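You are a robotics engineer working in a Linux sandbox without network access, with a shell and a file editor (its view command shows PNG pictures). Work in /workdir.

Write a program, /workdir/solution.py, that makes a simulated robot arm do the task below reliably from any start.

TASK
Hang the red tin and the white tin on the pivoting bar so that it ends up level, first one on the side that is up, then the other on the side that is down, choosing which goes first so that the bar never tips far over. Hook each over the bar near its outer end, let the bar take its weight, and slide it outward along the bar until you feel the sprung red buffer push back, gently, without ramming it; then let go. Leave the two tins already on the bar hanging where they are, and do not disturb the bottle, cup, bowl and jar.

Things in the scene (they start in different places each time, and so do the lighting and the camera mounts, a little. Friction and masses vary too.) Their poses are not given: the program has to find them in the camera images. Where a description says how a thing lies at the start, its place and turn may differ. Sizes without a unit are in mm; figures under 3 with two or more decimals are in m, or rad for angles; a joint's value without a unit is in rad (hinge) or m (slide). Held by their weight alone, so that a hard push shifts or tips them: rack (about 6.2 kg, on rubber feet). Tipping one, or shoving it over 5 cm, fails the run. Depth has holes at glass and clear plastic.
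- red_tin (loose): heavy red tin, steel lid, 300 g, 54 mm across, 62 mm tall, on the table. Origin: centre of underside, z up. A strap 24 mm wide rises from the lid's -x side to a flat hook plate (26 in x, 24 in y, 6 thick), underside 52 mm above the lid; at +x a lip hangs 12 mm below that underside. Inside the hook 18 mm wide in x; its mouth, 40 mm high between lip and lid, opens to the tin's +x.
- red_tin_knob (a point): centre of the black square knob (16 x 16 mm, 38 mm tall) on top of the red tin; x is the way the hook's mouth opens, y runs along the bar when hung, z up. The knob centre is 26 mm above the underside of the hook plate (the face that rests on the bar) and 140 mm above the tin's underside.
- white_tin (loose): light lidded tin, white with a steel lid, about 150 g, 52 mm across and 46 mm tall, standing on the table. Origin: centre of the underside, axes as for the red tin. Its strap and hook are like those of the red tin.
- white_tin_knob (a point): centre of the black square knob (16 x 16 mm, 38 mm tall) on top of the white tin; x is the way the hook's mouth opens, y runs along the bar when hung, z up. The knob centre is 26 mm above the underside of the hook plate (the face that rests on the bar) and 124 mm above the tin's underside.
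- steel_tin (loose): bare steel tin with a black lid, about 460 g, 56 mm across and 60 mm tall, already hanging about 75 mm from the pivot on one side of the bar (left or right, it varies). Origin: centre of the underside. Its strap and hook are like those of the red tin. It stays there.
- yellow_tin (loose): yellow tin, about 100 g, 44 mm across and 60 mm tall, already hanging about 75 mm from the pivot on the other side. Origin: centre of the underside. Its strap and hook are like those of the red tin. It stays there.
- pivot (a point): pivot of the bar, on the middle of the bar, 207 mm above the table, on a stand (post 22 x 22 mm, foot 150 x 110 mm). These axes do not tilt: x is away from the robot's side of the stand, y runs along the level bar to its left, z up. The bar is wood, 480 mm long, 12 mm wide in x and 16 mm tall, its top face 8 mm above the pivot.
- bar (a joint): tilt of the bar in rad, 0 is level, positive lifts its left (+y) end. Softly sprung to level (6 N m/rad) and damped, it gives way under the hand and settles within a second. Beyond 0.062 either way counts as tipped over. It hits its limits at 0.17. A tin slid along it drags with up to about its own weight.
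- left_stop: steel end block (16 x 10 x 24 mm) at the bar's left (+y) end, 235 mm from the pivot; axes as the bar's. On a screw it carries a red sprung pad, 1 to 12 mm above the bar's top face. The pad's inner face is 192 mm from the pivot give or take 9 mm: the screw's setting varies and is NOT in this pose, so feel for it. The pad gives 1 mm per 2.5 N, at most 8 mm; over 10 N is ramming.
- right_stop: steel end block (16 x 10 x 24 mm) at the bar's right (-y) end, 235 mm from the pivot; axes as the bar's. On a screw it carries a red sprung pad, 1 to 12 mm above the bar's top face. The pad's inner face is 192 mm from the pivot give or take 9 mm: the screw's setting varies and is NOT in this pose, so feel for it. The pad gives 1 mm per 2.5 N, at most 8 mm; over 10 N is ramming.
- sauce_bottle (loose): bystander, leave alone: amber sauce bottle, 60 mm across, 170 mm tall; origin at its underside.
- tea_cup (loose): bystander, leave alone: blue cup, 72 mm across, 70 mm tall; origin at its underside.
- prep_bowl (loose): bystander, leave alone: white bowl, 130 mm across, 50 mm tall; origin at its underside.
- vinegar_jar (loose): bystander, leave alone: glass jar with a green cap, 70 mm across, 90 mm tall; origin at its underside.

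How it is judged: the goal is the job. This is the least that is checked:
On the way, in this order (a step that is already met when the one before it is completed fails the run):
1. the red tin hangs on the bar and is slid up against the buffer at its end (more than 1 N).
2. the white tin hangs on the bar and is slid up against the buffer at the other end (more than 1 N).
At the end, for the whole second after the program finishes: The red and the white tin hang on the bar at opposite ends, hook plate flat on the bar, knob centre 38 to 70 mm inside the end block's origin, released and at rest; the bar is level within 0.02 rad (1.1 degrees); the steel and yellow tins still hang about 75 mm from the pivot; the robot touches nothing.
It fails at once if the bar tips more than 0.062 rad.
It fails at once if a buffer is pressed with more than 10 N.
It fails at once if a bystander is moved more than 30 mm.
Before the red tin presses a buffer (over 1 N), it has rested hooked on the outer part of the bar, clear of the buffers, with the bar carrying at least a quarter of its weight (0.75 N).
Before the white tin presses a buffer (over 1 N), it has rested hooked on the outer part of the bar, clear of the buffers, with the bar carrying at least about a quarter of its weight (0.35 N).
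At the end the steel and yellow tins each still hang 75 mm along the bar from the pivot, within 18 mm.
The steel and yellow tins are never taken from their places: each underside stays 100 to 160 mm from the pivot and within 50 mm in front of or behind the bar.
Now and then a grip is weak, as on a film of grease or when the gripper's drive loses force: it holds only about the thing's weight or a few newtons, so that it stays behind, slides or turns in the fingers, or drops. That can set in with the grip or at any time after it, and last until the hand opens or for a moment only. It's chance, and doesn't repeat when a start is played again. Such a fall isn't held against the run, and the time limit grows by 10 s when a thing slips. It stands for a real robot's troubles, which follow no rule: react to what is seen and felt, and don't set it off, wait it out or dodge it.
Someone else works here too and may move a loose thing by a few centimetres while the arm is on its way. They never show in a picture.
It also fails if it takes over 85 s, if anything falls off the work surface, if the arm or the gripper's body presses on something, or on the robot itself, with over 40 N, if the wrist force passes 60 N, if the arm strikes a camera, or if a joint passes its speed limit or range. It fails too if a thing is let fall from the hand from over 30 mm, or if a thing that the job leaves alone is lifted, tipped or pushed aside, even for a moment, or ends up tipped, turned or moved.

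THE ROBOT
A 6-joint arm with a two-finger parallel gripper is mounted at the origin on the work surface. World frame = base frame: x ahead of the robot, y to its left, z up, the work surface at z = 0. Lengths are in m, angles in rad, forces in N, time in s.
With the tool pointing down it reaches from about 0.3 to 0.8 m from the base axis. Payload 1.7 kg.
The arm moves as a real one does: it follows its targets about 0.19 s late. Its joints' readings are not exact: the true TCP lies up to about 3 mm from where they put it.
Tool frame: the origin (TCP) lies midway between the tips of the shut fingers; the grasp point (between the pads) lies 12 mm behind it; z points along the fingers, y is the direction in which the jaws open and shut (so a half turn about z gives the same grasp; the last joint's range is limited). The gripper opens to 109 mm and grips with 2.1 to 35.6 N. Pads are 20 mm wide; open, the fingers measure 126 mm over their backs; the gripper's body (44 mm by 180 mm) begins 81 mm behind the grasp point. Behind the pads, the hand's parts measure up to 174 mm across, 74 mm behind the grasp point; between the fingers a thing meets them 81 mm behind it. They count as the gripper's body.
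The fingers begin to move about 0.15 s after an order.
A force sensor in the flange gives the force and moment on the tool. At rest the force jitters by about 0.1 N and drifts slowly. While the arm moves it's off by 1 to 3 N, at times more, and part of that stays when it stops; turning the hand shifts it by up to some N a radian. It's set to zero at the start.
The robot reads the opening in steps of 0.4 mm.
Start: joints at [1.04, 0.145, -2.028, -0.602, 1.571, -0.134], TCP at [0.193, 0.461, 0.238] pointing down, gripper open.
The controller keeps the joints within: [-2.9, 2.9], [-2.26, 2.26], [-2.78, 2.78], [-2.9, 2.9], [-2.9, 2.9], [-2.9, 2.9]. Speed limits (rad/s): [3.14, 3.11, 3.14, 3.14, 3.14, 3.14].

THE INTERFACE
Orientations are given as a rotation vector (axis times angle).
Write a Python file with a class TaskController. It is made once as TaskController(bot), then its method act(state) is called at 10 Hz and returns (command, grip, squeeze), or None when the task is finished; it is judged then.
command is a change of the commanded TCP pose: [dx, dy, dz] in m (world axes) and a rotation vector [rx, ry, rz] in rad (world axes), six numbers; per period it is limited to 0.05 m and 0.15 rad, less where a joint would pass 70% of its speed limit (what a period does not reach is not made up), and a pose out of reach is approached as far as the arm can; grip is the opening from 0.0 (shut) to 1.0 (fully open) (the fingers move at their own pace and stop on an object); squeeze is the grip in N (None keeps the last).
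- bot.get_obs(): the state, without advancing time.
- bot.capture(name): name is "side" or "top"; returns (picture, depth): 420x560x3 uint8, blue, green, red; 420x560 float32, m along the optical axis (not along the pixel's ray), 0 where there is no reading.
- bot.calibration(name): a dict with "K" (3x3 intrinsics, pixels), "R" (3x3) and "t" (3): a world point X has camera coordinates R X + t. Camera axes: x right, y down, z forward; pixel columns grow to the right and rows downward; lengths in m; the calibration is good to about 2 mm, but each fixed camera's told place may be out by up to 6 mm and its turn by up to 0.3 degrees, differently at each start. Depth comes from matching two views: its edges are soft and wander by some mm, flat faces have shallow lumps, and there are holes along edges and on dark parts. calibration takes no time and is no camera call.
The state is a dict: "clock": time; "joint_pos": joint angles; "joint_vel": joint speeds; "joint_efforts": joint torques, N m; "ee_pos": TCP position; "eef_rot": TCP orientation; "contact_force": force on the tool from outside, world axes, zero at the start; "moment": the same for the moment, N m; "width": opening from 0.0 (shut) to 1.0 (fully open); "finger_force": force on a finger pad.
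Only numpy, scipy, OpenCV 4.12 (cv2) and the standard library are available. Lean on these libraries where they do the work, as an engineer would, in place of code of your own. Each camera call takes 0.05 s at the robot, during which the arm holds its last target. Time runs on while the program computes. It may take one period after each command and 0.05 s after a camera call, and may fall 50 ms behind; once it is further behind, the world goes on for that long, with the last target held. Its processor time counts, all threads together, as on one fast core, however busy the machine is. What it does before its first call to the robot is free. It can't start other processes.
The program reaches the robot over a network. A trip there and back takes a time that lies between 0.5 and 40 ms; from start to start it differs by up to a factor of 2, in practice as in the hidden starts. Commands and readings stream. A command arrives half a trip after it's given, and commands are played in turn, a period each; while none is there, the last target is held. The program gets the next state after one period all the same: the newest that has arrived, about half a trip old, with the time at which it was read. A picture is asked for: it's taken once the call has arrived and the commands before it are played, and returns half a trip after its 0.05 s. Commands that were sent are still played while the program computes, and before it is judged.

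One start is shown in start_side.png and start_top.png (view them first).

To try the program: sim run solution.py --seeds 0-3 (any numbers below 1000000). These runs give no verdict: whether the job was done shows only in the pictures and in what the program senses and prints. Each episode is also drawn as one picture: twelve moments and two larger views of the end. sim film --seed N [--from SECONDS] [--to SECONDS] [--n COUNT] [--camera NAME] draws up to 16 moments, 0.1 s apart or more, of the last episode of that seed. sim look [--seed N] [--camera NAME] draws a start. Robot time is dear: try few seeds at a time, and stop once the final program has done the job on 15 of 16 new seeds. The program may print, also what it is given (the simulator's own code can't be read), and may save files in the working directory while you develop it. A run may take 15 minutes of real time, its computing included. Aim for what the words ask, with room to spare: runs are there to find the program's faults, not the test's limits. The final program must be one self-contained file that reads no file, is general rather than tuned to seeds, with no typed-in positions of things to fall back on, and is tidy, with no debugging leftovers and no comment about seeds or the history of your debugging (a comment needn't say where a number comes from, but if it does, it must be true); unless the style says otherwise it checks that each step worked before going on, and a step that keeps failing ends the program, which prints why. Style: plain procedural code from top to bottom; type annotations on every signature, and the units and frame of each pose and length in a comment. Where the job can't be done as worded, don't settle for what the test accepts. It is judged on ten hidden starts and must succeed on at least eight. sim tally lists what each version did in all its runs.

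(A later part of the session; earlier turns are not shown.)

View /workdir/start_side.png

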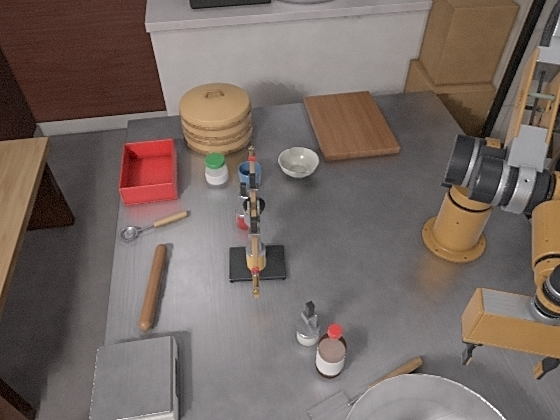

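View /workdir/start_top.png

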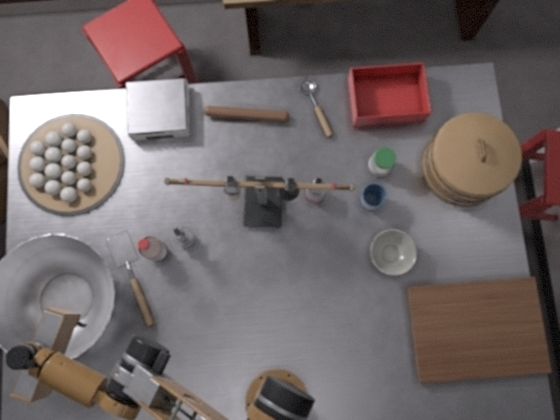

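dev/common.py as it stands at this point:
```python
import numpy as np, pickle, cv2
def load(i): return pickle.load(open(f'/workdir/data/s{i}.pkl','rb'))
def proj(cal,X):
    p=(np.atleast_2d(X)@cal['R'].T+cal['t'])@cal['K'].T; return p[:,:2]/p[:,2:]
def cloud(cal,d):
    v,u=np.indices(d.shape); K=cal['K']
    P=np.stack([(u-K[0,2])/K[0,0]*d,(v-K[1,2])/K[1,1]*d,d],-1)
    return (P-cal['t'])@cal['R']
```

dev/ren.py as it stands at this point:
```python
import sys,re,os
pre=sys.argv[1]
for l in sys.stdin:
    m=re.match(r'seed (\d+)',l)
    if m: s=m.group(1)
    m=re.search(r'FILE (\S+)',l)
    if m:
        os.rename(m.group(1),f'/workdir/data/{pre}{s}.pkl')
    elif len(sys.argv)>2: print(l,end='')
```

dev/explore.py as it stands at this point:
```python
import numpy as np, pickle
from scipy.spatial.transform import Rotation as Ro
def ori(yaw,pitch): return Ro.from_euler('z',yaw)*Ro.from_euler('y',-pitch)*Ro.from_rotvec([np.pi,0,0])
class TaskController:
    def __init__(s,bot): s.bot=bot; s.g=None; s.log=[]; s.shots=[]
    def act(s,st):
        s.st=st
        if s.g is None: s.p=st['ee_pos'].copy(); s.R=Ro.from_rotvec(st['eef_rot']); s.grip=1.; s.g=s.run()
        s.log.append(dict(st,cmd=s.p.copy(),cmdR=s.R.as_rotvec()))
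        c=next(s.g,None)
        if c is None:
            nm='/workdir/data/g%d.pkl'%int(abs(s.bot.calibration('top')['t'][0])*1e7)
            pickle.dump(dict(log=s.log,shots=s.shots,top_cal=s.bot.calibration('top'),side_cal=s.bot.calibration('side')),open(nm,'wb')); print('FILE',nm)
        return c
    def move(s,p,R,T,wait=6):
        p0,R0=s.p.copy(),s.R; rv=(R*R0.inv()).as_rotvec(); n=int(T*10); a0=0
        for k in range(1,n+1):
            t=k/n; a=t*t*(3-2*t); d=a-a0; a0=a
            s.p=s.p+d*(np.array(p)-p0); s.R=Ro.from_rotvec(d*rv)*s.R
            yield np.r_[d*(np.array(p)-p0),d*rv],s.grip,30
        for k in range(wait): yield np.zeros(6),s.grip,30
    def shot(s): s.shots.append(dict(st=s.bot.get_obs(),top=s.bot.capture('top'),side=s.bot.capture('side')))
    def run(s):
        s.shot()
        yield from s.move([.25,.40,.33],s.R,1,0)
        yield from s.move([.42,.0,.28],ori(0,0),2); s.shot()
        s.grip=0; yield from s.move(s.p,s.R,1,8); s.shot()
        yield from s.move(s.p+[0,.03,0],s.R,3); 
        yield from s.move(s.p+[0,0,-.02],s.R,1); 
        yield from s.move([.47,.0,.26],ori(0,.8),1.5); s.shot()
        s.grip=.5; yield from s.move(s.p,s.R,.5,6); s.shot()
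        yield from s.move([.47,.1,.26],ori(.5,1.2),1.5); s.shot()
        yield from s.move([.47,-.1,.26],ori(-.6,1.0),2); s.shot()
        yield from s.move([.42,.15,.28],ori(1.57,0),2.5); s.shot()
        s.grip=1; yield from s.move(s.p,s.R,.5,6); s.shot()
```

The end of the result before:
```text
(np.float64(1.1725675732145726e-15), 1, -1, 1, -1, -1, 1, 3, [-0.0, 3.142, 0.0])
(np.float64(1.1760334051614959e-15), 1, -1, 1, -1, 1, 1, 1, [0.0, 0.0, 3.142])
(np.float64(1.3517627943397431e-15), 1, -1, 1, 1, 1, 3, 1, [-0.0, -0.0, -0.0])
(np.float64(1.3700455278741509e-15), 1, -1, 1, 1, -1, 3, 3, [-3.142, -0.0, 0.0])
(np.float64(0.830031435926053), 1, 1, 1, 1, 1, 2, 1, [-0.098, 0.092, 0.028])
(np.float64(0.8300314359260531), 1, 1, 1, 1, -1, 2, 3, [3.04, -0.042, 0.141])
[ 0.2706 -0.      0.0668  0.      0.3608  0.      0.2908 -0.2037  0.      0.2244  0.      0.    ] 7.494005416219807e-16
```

```bash
cd /workdir/dev; cat >> common.py <<'E'
import itertools
from scipy.spatial.transform import Rotation as Ro
np.set_printoptions(precision=4,suppress=True,linewidth=200)
def box_edges(lo,hi):
    V=np.array(list(itertools.product(*zip(lo,hi)))); return [(V[i],V[j]) for i in range(8) for j in range(i) if bin(i^j).count('1')==1]
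class Zoom:
    def __init__(s,im,cal,X,size,f):
        s.c=np.round(proj(cal,X)[0]); s.cal=cal; s.f=f; s.h=(np.array(size)-1)/2
        s.im=cv2.resize(cv2.getRectSubPix(im.astype(np.uint8),size,tuple(s.c)),None,fx=f,fy=f,interpolation=cv2.INTER_CUBIC)
    def px(s,X): return np.round((proj(s.cal,X)-s.c+s.h+.5)*s.f-.5).astype(int)
    def line(s,a,b,col=(0,255,0)): p=s.px(np.array([a,b])); cv2.line(s.im,tuple(p[0].tolist()),tuple(p[1].tolist()),col,1)
    def dots(s,X,col=(0,255,0)):
        for p in s.px(X): cv2.circle(s.im,tuple(p.tolist()),1,col,-1)
E
cat > v5.py <<'E'
from common import *
e=pickle.load(open('../data/e7.pkl','rb')); T=[]
for k in (1,4,5,7):
    s=e['shots'][k]; R=Ro.from_rotvec(s['st']['eef_rot']); p=s['st']['ee_pos']; t=[]; w=s['st']['width']*.109/2
    for n in('side','top'):
        z=Zoom(s[n][0],e[n+'_cal'],p+R.apply([0,0,-.09]),(121,141),4)
        for lo,hi in(([-.022,-.09,-.165],[.022,.09,-.093]),([-.01,w,-.093],[.01,w+.0085,0]),([-.01,-w-.0085,-.093],[.01,-w,0])):
            for a,b in box_edges(lo,hi): z.line(p+R.apply(a),p+R.apply(b))
        t.append(z.im)
    T.append(np.vstack(t))
cv2.imwrite('a.png',np.hstack(T))
T=[]
for i,c in ((1,(.6,0,.2)),(3,(.565,.06,.2)),(7,(.675,-.05,.2))):
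    d=load(i)
    T.append(np.vstack([Zoom(np.mean([f[0] for f in d['side']],0),d['side_cal'],c,(91,191),7).im]))
cv2.imwrite('b.png',np.hstack(T))
E
python3 v5.py; cd ..; sim look --seed 4 --camera side
```

View /workdir/dev/a.png

View /workdir/dev/b.png

```text
picture: /workdir/pics/look_2.png
```

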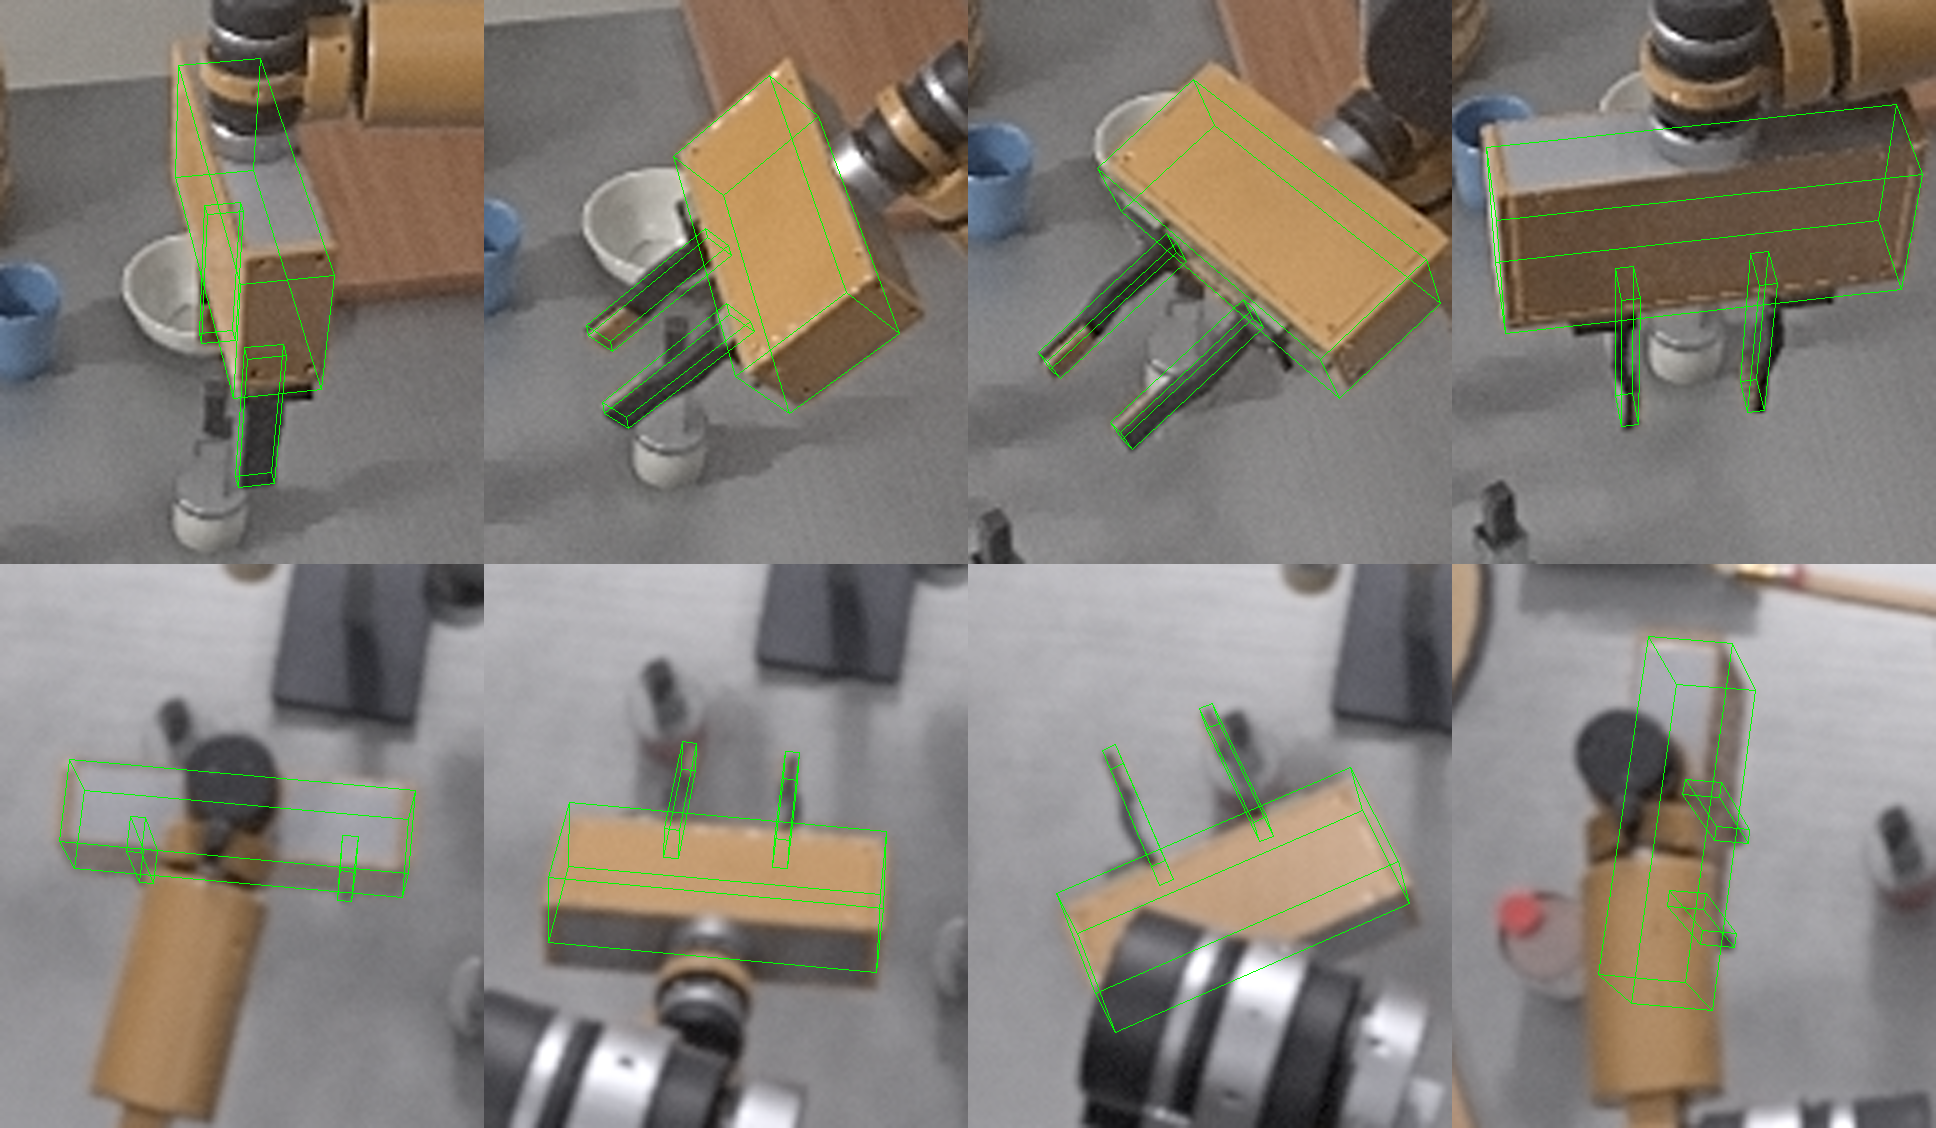

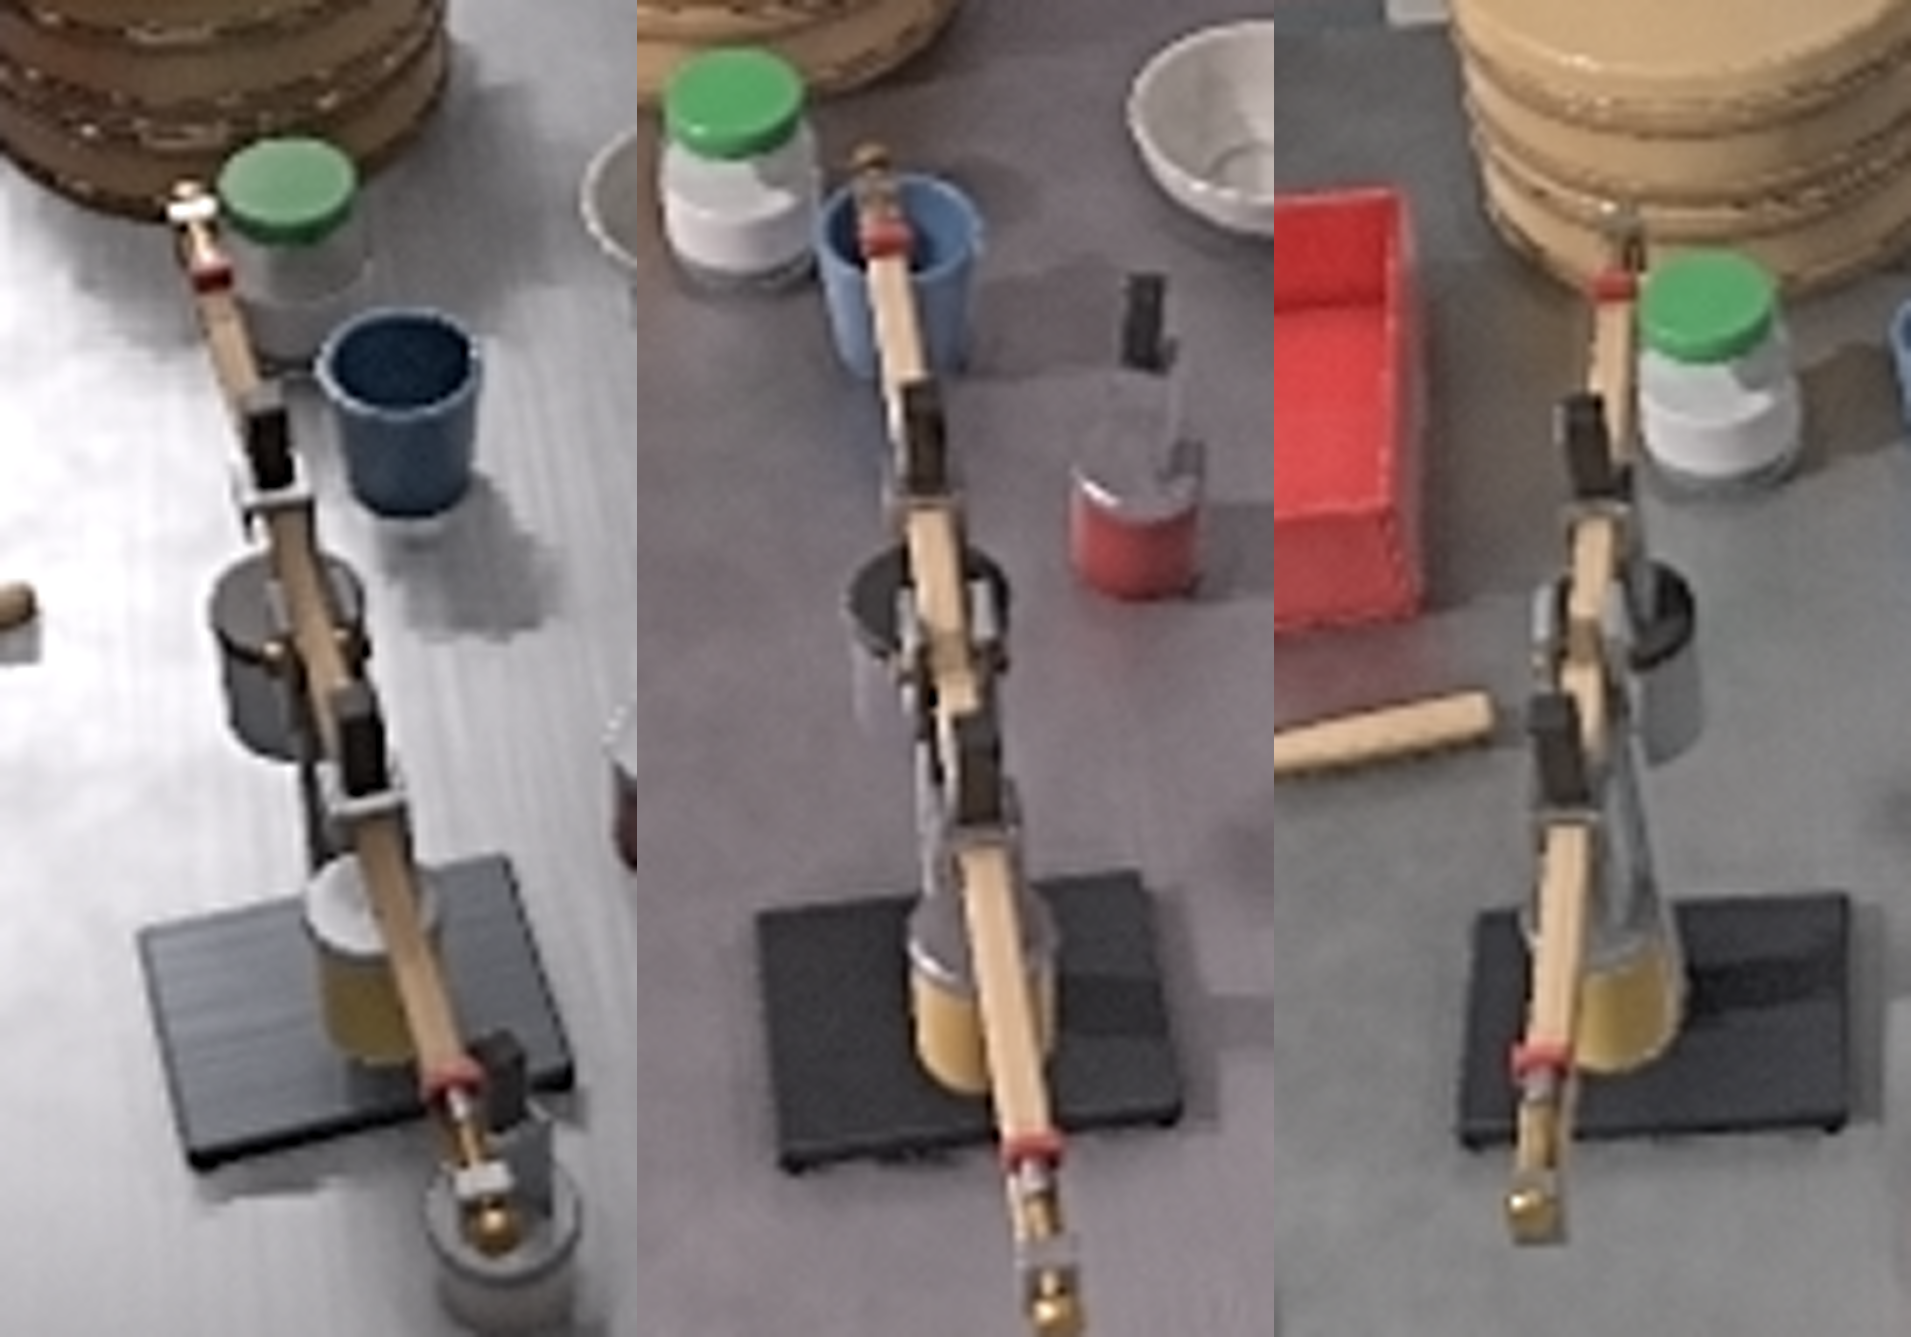

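```bash
cd /workdir; python3 - <<'E'
s=open('dev/explore.py').read()
s=s[:s.index('    def run(s):')]+'''    def run(s):
        s.shot(); s.shot(); s.grip=.45
        yield from s.move([.22,.44,.30],s.R,.5,0)
        yield from s.move([.50,.08,.31],ori(0,.5),2,5); s.shot()
'''
open('dev/explore2.py','w').write(s)
open('dev/explore3.py','w').write(s+'''        yield from s.move([.55,-.15,.30],ori(0,.5),1.3,5); s.shot()
        yield from s.move([.45,-.15,.22],ori(.3,0),1.3,5); s.shot()
        yield from s.move([.55,.2,.31],ori(0,0),2,5); s.shot()
''')
E
sim run dev/explore3.py --seeds 0-4 | python3 dev/ren.py h v | grep -v print
sim run dev/explore2.py --seeds 5-19 | python3 dev/ren.py h; ls data
```

```text
seed 0: ran (11.28 s)
  peaks (forces smoothed over 0.04 s; joint_speed as a share of its limit): {'wrist_N': 0.87, 'joint_speed': 0.25}
seed 1: ran (11.16 s)
  peaks (forces smoothed over 0.04 s; joint_speed as a share of its limit): {'wrist_N': 0.87, 'joint_speed': 0.25}
seed 2: ran (11.17 s)
  peaks (forces smoothed over 0.04 s; joint_speed as a share of its limit): {'wrist_N': 0.87, 'joint_speed': 0.25}
seed 3: ran (11.15 s)
  peaks (forces smoothed over 0.04 s; joint_speed as a share of its limit): {'wrist_N': 0.87, 'joint_speed': 0.25}; upsets: ['red_tin was moved 25 mm at 5.6 s']
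seed 4: ran (11.19 s)
  peaks (forces smoothed over 0.04 s; joint_speed as a share of its limit): {'wrist_N': 0.87, 'joint_speed': 0.25}
seed 0 drawn, picture: /workdir/pics/film_34_0.png
seed 1 drawn, picture: /workdir/pics/film_34_1.png
seed 2 drawn, picture: /workdir/pics/film_34_2.png
seed 3 drawn, picture: /workdir/pics/film_34_3.png
seed 4 drawn, picture: /workdir/pics/film_34_4.png
5 run
e7.pkl
h0.pkl
h1.pkl
h10.pkl
h11.pkl
h12.pkl
h13.pkl
h14.pkl
h15.pkl
h16.pkl
h17.pkl
h18.pkl
h19.pkl
h2.pkl
h3.pkl
h4.pkl
h5.pkl
h6.pkl
h7.pkl
h8.pkl
h9.pkl
s0.pkl
s1.pkl
s10.pkl
s11.pkl
s12.pkl
s13.pkl
s14.pkl
s15.pkl
s16.pkl
s17.pkl
s18.pkl
s19.pkl
s2.pkl
s20.pkl
s21.pkl
s22.pkl
s23.pkl
s24.pkl
s25.pkl
s26.pkl
s27.pkl
s3.pkl
s4.pkl
s5.pkl
s6.pkl
s7.pkl
s8.pkl
s9.pkl
```

```bash
cd /workdir/dev; cat > p1.py <<'E'
"""Hang the red and the white tin on the pivoting bar so that it ends up level.

Units are m, rad, N and s throughout. A pose is a 4x4 matrix from the named frame to the world
(robot base) frame, unless its comment says otherwise. Frames:
  tool  origin at the TCP, z along the fingers, y along the jaws' travel.
  tin   origin at the centre of the underside, z up, x the way the hook's mouth opens.
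  bar   origin at the pivot, y along the bar to the left, x away from the robot; it tilts with the bar.
"""
import itertools
from typing import Any, Callable, Generator, NamedTuple, Optional

import cv2
import numpy as np
from scipy import ndimage, optimize
from scipy.spatial import ConvexHull, cKDTree
from scipy.spatial.transform import Rotation

Array = np.ndarray


class Tin(NamedTuple):
    name: str
    radius: float  # m
    height: float  # m, underside to lid
    weight: float  # N


class View(NamedTuple):
    K: Array  # intrinsics, px
    R: Array  # world to camera
    t: Array  # m, camera frame
    image: Array  # BGR, float
    depth: Array  # m along the optical axis, 0 where unknown


class Bar(NamedTuple):
    x: float  # m, pivot, world frame
    y: float  # m, pivot, world frame
    yaw: float  # rad about world z
    tilt: float  # rad, positive lifts the left end
    pad_left: float  # m from the pivot to the pad's inner face
    pad_right: float  # m from the pivot to the pad's inner face


RED = Tin("red tin", 0.027, 0.062, 2.94)
WHITE = Tin("white tin", 0.026, 0.046, 1.47)
PLATE_ABOVE_LID = 0.052  # m, to the face of the hook that rests on the bar
KNOB_ABOVE_LID = 0.078  # m, to the knob's centre
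PLATE_HALF = 0.012  # m, half the hook plate along the bar
PIVOT_HEIGHT = 0.207  # m, world z
BAR_TOP = 0.008  # m above the pivot
BAR_STIFFNESS = 6.0  # N m/rad
START_TILT = 0.044  # rad, what the steel and yellow tins' weights make of the bar's spring
PAD_NOMINAL = 0.192  # m from the pivot
PAD_THICKNESS = 0.005  # m
FULL_OPENING = 0.109  # m
CAMERAS = ("side", "top")


# ---------------------------------------------------------------- geometry

def pose(position: Any = (0, 0, 0), roll: float = 0.0, pitch: float = 0.0, yaw: float = 0.0) -> Array:
    """Pose from a position (m) and turns (rad) about the parent frame's x, then y, then z."""
    matrix = np.eye(4)
    matrix[:3, :3] = Rotation.from_euler("xyz", (roll, pitch, yaw)).as_matrix()
    matrix[:3, 3] = position
    return matrix


def place(frame: Array, points: Any) -> Array:
    """Points (m) given in a frame, in that frame's parent."""
    return np.asarray(points) @ frame[:3, :3].T + frame[:3, 3]


def shifted(frame: Array, offset: Any) -> Array:
    """The pose moved by an offset (m) along its parent's axes."""
    return pose(offset) @ frame


def grid(*axes: Any) -> Array:
    """Every combination of the axes' values, one to a row."""
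    return np.stack(np.meshgrid(*axes, indexing="ij"), -1).reshape(-1, len(axes))


def span(half: float, step: float) -> Array:
    """Values from -half to half."""
    return np.arange(-round(half / step), round(half / step) + 1) * step


def box(x: tuple, y: tuple, z: tuple) -> Array:
    """Upright prism (lower ring, upper ring) from its ranges (m) in the owner's frame."""
    ring = [(x[0], y[0]), (x[1], y[0]), (x[1], y[1]), (x[0], y[1])]
    return np.array([[(*corner, level) for corner in ring] for level in z])


def drum(radius: float, z: tuple, y: float = 0.0) -> Array:
    """Upright cylinder as a prism (lower ring, upper ring); m in the owner's frame."""
    turn = np.linspace(0, 2 * np.pi, 24, endpoint=False)
    return np.array([np.c_[radius * np.cos(turn), y + radius * np.sin(turn), np.full(24, level)] for level in z])


def tin_solids(tin: Tin) -> list[Array]:
    """Knob, body, lid, strap, hook plate and lip; m in the tin frame."""
    lid, plate, across = tin.height, tin.height + PLATE_ABOVE_LID, (-PLATE_HALF, PLATE_HALF)
    return [box((-0.008, 0.008), (-0.008, 0.008), (plate + 0.006, plate + 0.045)),
            drum(tin.radius, (0.0, lid - 0.006)),
            drum(tin.radius, (lid - 0.006, lid)),
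            box((-0.013, -0.009), across, (lid, plate)),
            box((-0.013, 0.013), across, (plate, plate + 0.006)),
            box((0.009, 0.013), across, (plate - 0.012, plate))]


def hand_solids(opening: float) -> list[Array]:
    """The gripper's body and its two fingers at an opening (m); m in the tool frame."""
    inner, outer = opening / 2, opening / 2 + 0.0085
    return [box((-0.022, 0.022), (-0.090, 0.090), (-0.175, -0.093)),
            box((-0.010, 0.010), (inner, outer), (-0.093, 0.0)),
            box((-0.010, 0.010), (-outer, -inner), (-0.093, 0.0))]


def bar_pose(bar: Bar, tilt: float) -> Array:
    """Pose of the bar frame at a tilt (rad)."""
    return pose((bar.x, bar.y, PIVOT_HEIGHT), roll=tilt, yaw=bar.yaw)


def rack_solids(bar: Bar) -> list[Array]:
    """Stand, bar, end stops and the two tins that hang from the start; m in the world frame."""
    stand = [box((-0.075, 0.075), (-0.055, 0.055), (-PIVOT_HEIGHT, -0.190)),
             box((-0.018, 0.018), (-0.013, 0.013), (-0.190, 0.014))]
    tilting = [box((-0.006, 0.006), (-0.240, 0.240), (-BAR_TOP, BAR_TOP))]
    for side in (1, -1):
        tilting += [box((-0.008, 0.008), (side * 0.185, side * 0.255), (BAR_TOP, 0.026)),
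                    drum(0.028 if side * bar.tilt < 0 else 0.022, (-0.104, -0.044), side * 0.075),
                    box((-0.013, 0.013), (side * 0.063, side * 0.087), (-0.044, 0.014)),
                    box((-0.009, 0.009), (side * 0.066, side * 0.084), (0.014, 0.053))]
    return [place(bar_pose(bar, 0.0), s) for s in stand] + [place(bar_pose(bar, bar.tilt), s) for s in tilting]


# ---------------------------------------------------------------- pictures

def project(view: View, points: Array) -> Array:
    """Pixels of world points (m)."""
    seen = (points.reshape(-1, 3) @ (view.K @ view.R).T + view.K @ view.t).reshape(points.shape)
    return seen[..., :2] / seen[..., 2:]


def sample(image: Array, pixels: Array) -> Array:
    """Bilinear look-up at a table of pixels (rows x columns x 2)."""
    return cv2.remap(image, pixels.astype(np.float32), None, cv2.INTER_LINEAR, borderMode=cv2.BORDER_REPLICATE)


def cloud(view: View, cover: Optional[Array] = None) -> Array:
    """World points (m) of the depth readings that are not covered."""
    rows, columns = np.nonzero(view.depth > 0 if cover is None else (view.depth > 0) & (cover == 0))
    rays = np.c_[columns, rows, np.ones(len(rows))] @ np.linalg.inv(view.K).T
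    return (rays * view.depth[rows, columns, None] - view.t) @ view.R


def redness(image: Array) -> Array:
    """About 0.4 on red things and 0 on grey, wood and the orange of the robot."""
    blue, green, red = np.moveaxis(image, -1, 0)
    return (red - 2 * green + blue) / (red + green + blue + 30)


def warmth(image: Array) -> Array:
    """About 0.2 on wood and the orange of the robot and 0 on grey."""
    blue, green, red = np.moveaxis(image, -1, 0)
    return (red - blue) / (red + green + blue + 30)


def cover_of(view: View, solids: list[Array], margin: int = 1) -> Array:
    """1 at the pixels within a margin (px) of convex solids (m, world frame), else 0."""
    cover = np.zeros(view.depth.shape, np.uint8)
    for solid in solids:
        outline = cv2.convexHull(np.round(project(view, solid.reshape(-1, 3))).astype(np.int32))
        cv2.fillConvexPoly(cover, outline, 1)
    return cv2.dilate(cover, cv2.getStructuringElement(cv2.MORPH_ELLIPSE, (2 * margin + 1,) * 2)).astype(np.float32)


def visible_edges(view: View, solids: list[Array], frame: Array, spacing: float) -> tuple[Array, Array, Array]:
    """Points (m, world frame) at a spacing (m) along the edges that the camera sees of solids given in a frame.

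    Also returns each point's unit normal in the picture, pointing away from its solid, and that solid's index.
    """
    eye = place(np.linalg.inv(frame), -view.R.T @ view.t)  # m, the solids' frame
    points, tangents, owners, faces = [], [], [], []
    for index, solid in enumerate(solids):
        ring, following = solid[0], np.roll(solid, -1, 1)
        outward = np.cross(following[0] - ring, (0, 0, 1))
        outward *= np.sign((ring[0] - ring.mean(0)) @ outward[0]) / np.linalg.norm(outward, axis=1, keepdims=True)
        faces.append((np.r_[outward, [(0, 0, -1), (0, 0, 1)]], np.r_[ring, solid[:, 0]]))
        facing = np.sum((eye - ring) * outward, 1) > 0
        upright = (facing != np.roll(facing, 1)) | (len(ring) == 4)
        starts = np.r_[solid.reshape(-1, 3), ring[upright]]
        sides = np.r_[following.reshape(-1, 3), solid[1][upright]] - starts
        counts = np.maximum(1, np.round(np.linalg.norm(sides, axis=1) / spacing)).astype(int)
        edge = np.repeat(np.arange(len(counts)), counts)
        share = (np.arange(len(edge)) - (np.cumsum(counts) - counts)[edge] + 0.5) / counts[edge]
        points.append(starts[edge] + share[:, None] * sides[edge])
        tangents.append(sides[edge] / counts[edge, None])
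        owners.append(np.full(len(edge), index))
    points, tangents, owners = map(np.concatenate, (points, tangents, owners))
    seen = np.ones(len(points), bool)
    for normals, anchors in faces:  # the line of sight is cut where it runs inside all the faces of a solid
        slope = (eye - points) @ normals.T
        crossing = (np.sum(anchors * normals, 1) - 2e-4 - points @ normals.T) / np.where(slope == 0, 1e-12, slope)
        enters = np.where(slope < 0, crossing, 0).max(1, initial=0)
        seen &= enters >= np.where(slope >= 0, crossing, 1).min(1)
    world, owners = place(frame, points[seen]), owners[seen]
    pixels = project(view, world)
    normals = (project(view, place(frame, (points + tangents)[seen])) - pixels)[:, ::-1] * (1, -1)
    centres = project(view, place(frame, [solid.mean((0, 1)) for solid in solids]))
    normals *= np.where(np.sum((pixels - centres[owners]) * normals, 1) < 0, -1, 1)[:, None]
    return world, normals / (np.linalg.norm(normals, axis=1, keepdims=True) + 1e-9), owners


def step_across(image: Array, pixels: Array, normals: Array, reach: float) -> Array:
    """Value a reach (px) outside of each edge pixel, less the value as far inside."""
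    return sample(image, pixels + reach * normals) - sample(image, pixels - reach * normals)


def edge_strength(log_image: Array, pixels: Array, normals: Array, reach: float = 0.7) -> Array:
    """0 to 1: how much more the colour changes across each edge pixel than along it."""
    across, along = (np.sqrt(np.mean(step_across(log_image, pixels, way, reach) ** 2, -1))
                     for way in (normals, normals[:, ::-1] * (1, -1)))
    return (across - along) / (across + along + 0.15)


def aimed_at_hand(view: View, tool: Array, opening: float) -> tuple[View, float]:
    """The view turned so that the hand (tool pose; opening in m) shows where the robot reports it, and the match."""
    points, normals, owners = visible_edges(view, hand_solids(opening), tool, 0.004)
    near_pads = place(np.linalg.inv(tool), points)[:, 2] > -0.03  # further back the fingers are not straight
    points, normals = points[(owners == 0) | near_pads], normals[(owners == 0) | near_pads]
    log_image, shift = np.log(view.image + 20), np.zeros(2)  # px
    for half, step, reach in ((7, 1.0, 1.2), (1, 0.125, 0.8)):
        shifts = shift + grid(span(half, step), span(half, step))
        scores = edge_strength(log_image, project(view, points) + shifts[:, None], normals, reach).mean(1)
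        shift = shifts[np.argmax(scores)]
    centre = np.r_[project(view, points.mean(0)), 1]
    rays = np.linalg.solve(view.K, np.c_[centre + np.r_[shift, 0], centre]).T
    turn = Rotation.align_vectors(rays[:1], rays[1:])[0].as_matrix()
    return view._replace(R=turn @ view.R, t=turn @ view.t), float(scores.max())
E
cat >> common.py <<'E'
def loadh(i): return pickle.load(open(f'/workdir/data/h{i}.pkl','rb'))
def toolof(st):
    T=np.eye(4); T[:3,:3]=Ro.from_rotvec(st['eef_rot']).as_matrix(); T[:3,3]=st['ee_pos']; return T
def cal(v): return dict(K=v.K,R=v.R,t=v.t)
E
cat > t1.py <<'E'
from common import *
from p1 import *
import time
T=[]
for i in range(20):
    h=loadh(i); out=[]
    for n in CAMERAS:
      o=n
      for k,s in enumerate(h['shots'][2:]):
        c=h[n+'_cal']; v=View(c['K'],c['R'],c['t'],s[n][0].astype(np.float32),s[n][1]); tool=toolof(s['st']); w=s['st']['width']*.109
        t0=time.process_time(); v2,m=aimed_at_hand(v,tool,w); dt=time.process_time()-t0
        X=place(tool,[0,0,-.1]); o+=' %s m%.2f'%((project(v2,X)-project(v,X)).round(2),m)
        if k==0 and i<6:
            z=Zoom(v.image,cal(v2),X,(107,107),6); z.dots(visible_edges(v2,hand_solids(w),tool,.004)[0]); T.append(z.im)
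      out.append(o)
    print(i,*out,'%.3f'%dt)
cv2.imwrite('a.png',np.vstack([np.hstack(T[0:6:2]),np.hstack(T[1:6:2])]))
E
OMP_NUM_THREADS=1 python3 t1.py
```

View /workdir/dev/a.png

```text
0 side [ 2.37 -0.62] m0.38 [1.87 0.  ] m0.36 [ 0.12 -0.5 ] m0.38 [ 1.37 -0.5 ] m0.41 top [-0.75  0.38] m0.25 [-0.5   0.13] m0.28 [-0.5  -1.25] m0.17 [-1.13 -1.88] m0.26 0.022
1 side [ 2.62 -1.62] m0.34 [ 1.12 -1.87] m0.31 [ 0.25 -2.12] m0.38 [ 1.12 -1.75] m0.38 top [-4.76  3.5 ] m0.25 [-3.63  3.25] m0.28 [-3.38  0.38] m0.15 [-3.51  1.75] m0.25 0.020
2 side [ 0.75 -0.12] m0.39 [ 0.37 -0.37] m0.39 [-1.12 -0.25] m0.40 [-0.62  1.12] m0.40 top [-1.63 -0.38] m0.23 [-1.   -0.75] m0.21 [-1.   -1.63] m0.17 [-1.38 -2.63] m0.23 0.021
3 side [ 2.12 -1.37] m0.38 [ 1.12 -2.11] m0.39 [-0.25 -1.87] m0.38 [ 0.25 -0.25] m0.42 top [0.75 1.25] m0.32 [1.   0.88] m0.25 [ 0.5 -1. ] m0.19 [ 0.63 -0.5 ] m0.23 0.027
4 side [ 2.49 -1.24] m0.37 [ 1.62 -1.  ] m0.36 [ 0.   -1.25] m0.35 [ 0.87 -1.12] m0.38 top [-1.38  2.75] m0.29 [-1.13  3.13] m0.20 [-1.75  0.88] m0.19 [-1.13  0.88] m0.25 0.035
5 side [ 1.99 -2.62] m0.34 top [-0.25  1.63] m0.23 0.027
6 side [ 3.61 -1.99] m0.31 top [-0.38  2.13] m0.34 0.027
7 side [ 2.24 -1.12] m0.31 top [-0.63  2.  ] m0.21 0.028
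8 side [ 3.74 -4.86] m0.35 top [0.63 1.38] m0.32 0.028
9 side [2.37 3.12] m0.35 top [-2.5  -1.38] m0.24 0.031
10 side [2.37 0.75] m0.37 top [-2.13  2.38] m0.25 0.027
11 side [-0.38 -2.62] m0.38 top [-1.13  4.75] m0.30 0.026
12 side [ 1.99 -2.12] m0.32 top [-2.63  2.13] m0.25 0.025
13 side [ 3.49 -3.49] m0.35 top [-1.75 -1.  ] m0.18 0.025
14 side [ 0.37 -1.75] m0.35 top [-3.88  1.63] m0.26 0.026
15 side [ 3.12 -1.37] m0.34 top [-1.25  1.38] m0.24 0.027
16 side [ 1.   -3.62] m0.37 top [0.88 4.  ] m0.29 0.026
17 side [ 4.11 -3.24] m0.36 top [-2.    4.63] m0.23 0.027
18 side [3.37 0.63] m0.36 top [-2.25  1.  ] m0.24 0.022
19 side [-0.13 -2.  ] m0.36 top [-3.63  0.12] m0.26 0.032
```

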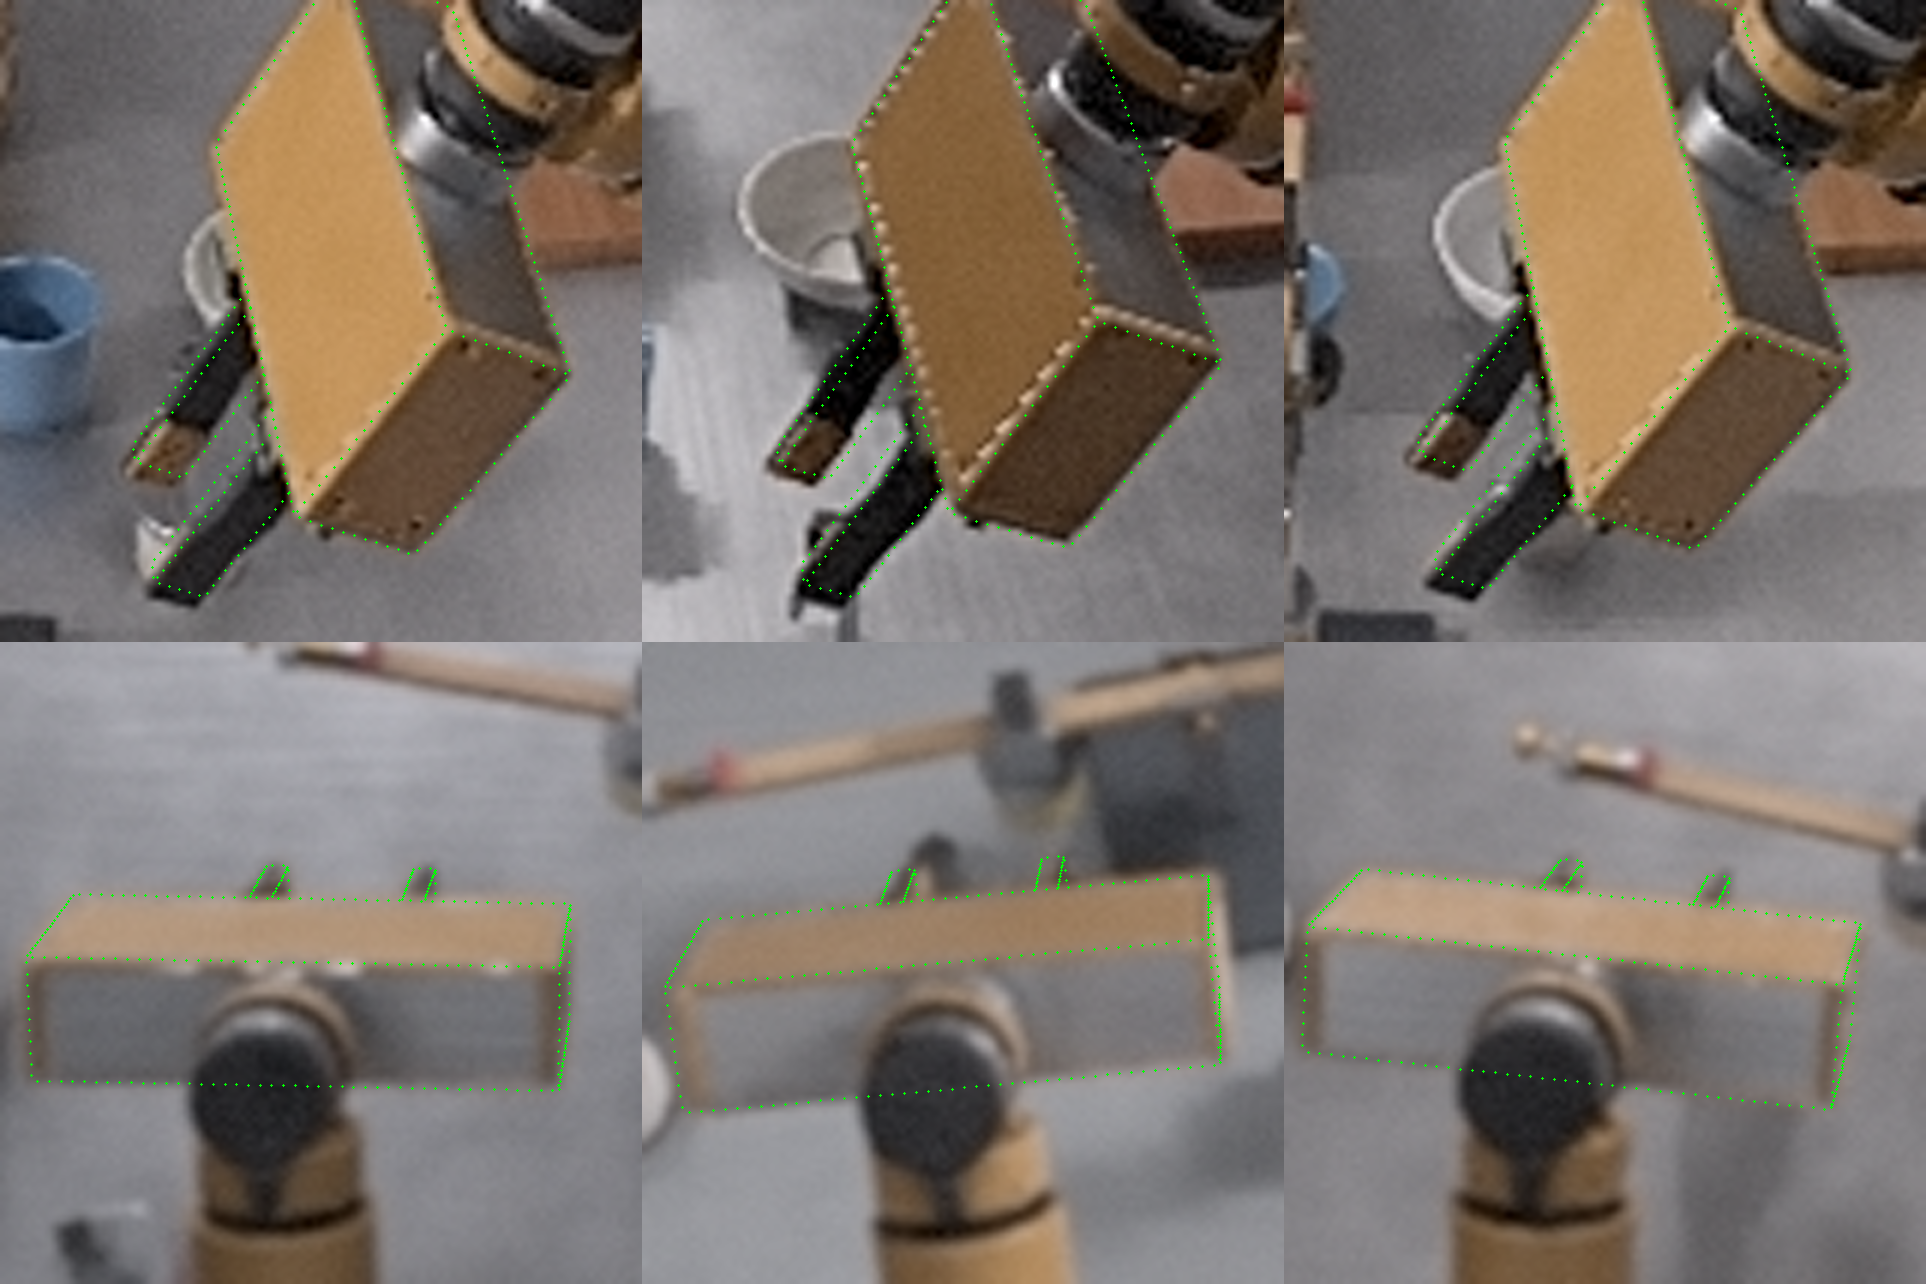

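```bash
cd /workdir/dev; cat > t2.py <<'E'
from common import *
from p1 import *
import p1
D=dict(x0=-.022,x1=.022,y=.09,z0=-.178,z1=-.096,fx0=-.01,fx1=.01,fi=0,fo=.0085,ft=0.0)
def solids(w,D):
    return [box((D['x0'],D['x1']),(-D['y'],D['y']),(D['z0'],D['z1'])),box((D['fx0'],D['fx1']),(w/2+D['fi'],w/2+D['fo']),(-.093,D['ft'])),box((D['fx0'],D['fx1']),(-w/2-D['fo'],-w/2-D['fi']),(-.093,D['ft']))]
H={i:loadh(i) for i in range(20)}; H[20]=pickle.load(open('../data/e7.pkl','rb')); H[20]['shots']=[None]+H[20]['shots']
keys=list(D); S={}
for i,h in H.items():
  for n in CAMERAS:
    s=h['shots'][2]; c=h[n+'_cal']; v=View(c['K'],c['R'],c['t'],s[n][0].astype(np.float32),s[n][1]); tool=toolof(s['st'])
    v2,_=aimed_at_hand(v,tool,s['st']['width']*.109); X=tool[:3,3]; S[i,n]=project(v2,X)-project(v,X)-((1.5,-1) if n=='side' else (-.7,1.3))
sk=list(S)
for it in range(5):
  A=[];b=[];tag=[]
  for i,h in H.items():
    for n in CAMERAS:
      for k,s in enumerate(h['shots'][2:]):
        c=h[n+'_cal']; v=View(c['K'],c['R'],c['t'],s[n][0].astype(np.float32),s[n][1]); tool=toolof(s['st']); w=s['st']['width']*.109
        P,N,O=visible_edges(v,solids(w,D),tool,.004); L=place(np.linalg.inv(tool),P); m=(O==0)|(L[:,2]>-.022); P,N,O,L=P[m],N[m],O[m],L[m]
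        px=project(v,P)+S[i,n]; ds=span(2.5 if it<2 else 1.5,.125)
        g=np.sqrt((step_across(v.image,px+ds[:,None,None]*N,N,.7)**2).sum(-1)); j=g.argmax(0); ok=(j>0)&(j<len(ds)-1)&(g.max(0)>25)
        J=np.zeros((len(P),len(keys)+2*len(sk)))
        def col(mask,ax,sg=1): 
            d=np.zeros((len(P),3)); d[:,ax]=sg; d=d@tool[:3,:3].T*1e-3
            return mask*np.sum((project(v,P+d)-project(v,P))*N,1)
        eq=lambda a,b_:abs(a-b_)<1e-6; B=O==0; F=~B; sy=np.sign(L[:,1])
        J[:,:10]=np.c_[col(B&eq(L[:,0],D['x0']),0),col(B&eq(L[:,0],D['x1']),0),col(B&eq(abs(L[:,1]),D['y']),1,sy),col(B&eq(L[:,2],D['z0']),2),col(B&eq(L[:,2],D['z1']),2),
          col(F&eq(L[:,0],D['fx0']),0),col(F&eq(L[:,0],D['fx1']),0),col(F&eq(abs(L[:,1]),w/2+D['fi']),1,sy),col(F&eq(abs(L[:,1]),w/2+D['fo']),1,sy),col(F&eq(L[:,2],D['ft']),2)]
        q=10+2*sk.index((i,n)); J[:,q:q+2]=N; A.append(J[ok]); b.append(ds[j][ok]); tag+= [(i,n,k)]*ok.sum()
  A=np.vstack(A);b=np.concatenate(b); W=np.ones(len(b))
  for _ in range(4):
    x=np.linalg.solve((A.T*W)@A+np.eye(A.shape[1])*.1,(A.T*W)@b); W=1/(1+((b-A@x)/.6)**2)
  for k,d in zip(keys,x): D[k]+=d*1e-3
  for q,k in enumerate(sk): S[k]=S[k]+x[10+2*q:12+2*q]
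  print({k:round(float(v)*1e3,1) for k,v in D.items()},np.median(abs(b-A@x)))
for n in CAMERAS: a=np.array([S[i,n] for i in range(20)]); print(n,a.mean(0),a.std(0))
E
OMP_NUM_THREADS=1 python3 t2.py
```

```text
{'x0': -21.7, 'x1': 21.4, 'y': 90.4, 'z0': -181.3, 'z1': -97.7, 'fx0': -10.2, 'fx1': 8.4, 'fi': 2.4, 'fo': 7.5, 'ft': 0.4} 0.49091282395727665
{'x0': -21.7, 'x1': 21.2, 'y': 90.5, 'z0': -181.8, 'z1': -98.1, 'fx0': -10.9, 'fx1': 8.4, 'fi': 3.5, 'fo': 6.1, 'ft': 1.1} 0.4990931626820951
{'x0': -21.7, 'x1': 21.3, 'y': 90.5, 'z0': -181.9, 'z1': -98.4, 'fx0': -11.0, 'fx1': 8.3, 'fi': 3.6, 'fo': 6.0, 'ft': 1.3} 0.4125708434128833
{'x0': -21.7, 'x1': 21.3, 'y': 90.6, 'z0': -182.0, 'z1': -98.4, 'fx0': -11.1, 'fx1': 8.3, 'fi': 3.6, 'fo': 5.8, 'ft': 1.4} 0.3954363958988526
{'x0': -21.7, 'x1': 21.3, 'y': 90.6, 'z0': -182.0, 'z1': -98.5, 'fx0': -11.1, 'fx1': 8.3, 'fi': 3.7, 'fo': 5.7, 'ft': 1.5} 0.38994946265738556
side [-0.1324  0.8607] [1.2627 1.6306]
top [-1.5069  0.6909] [1.6235 1.7366]
```

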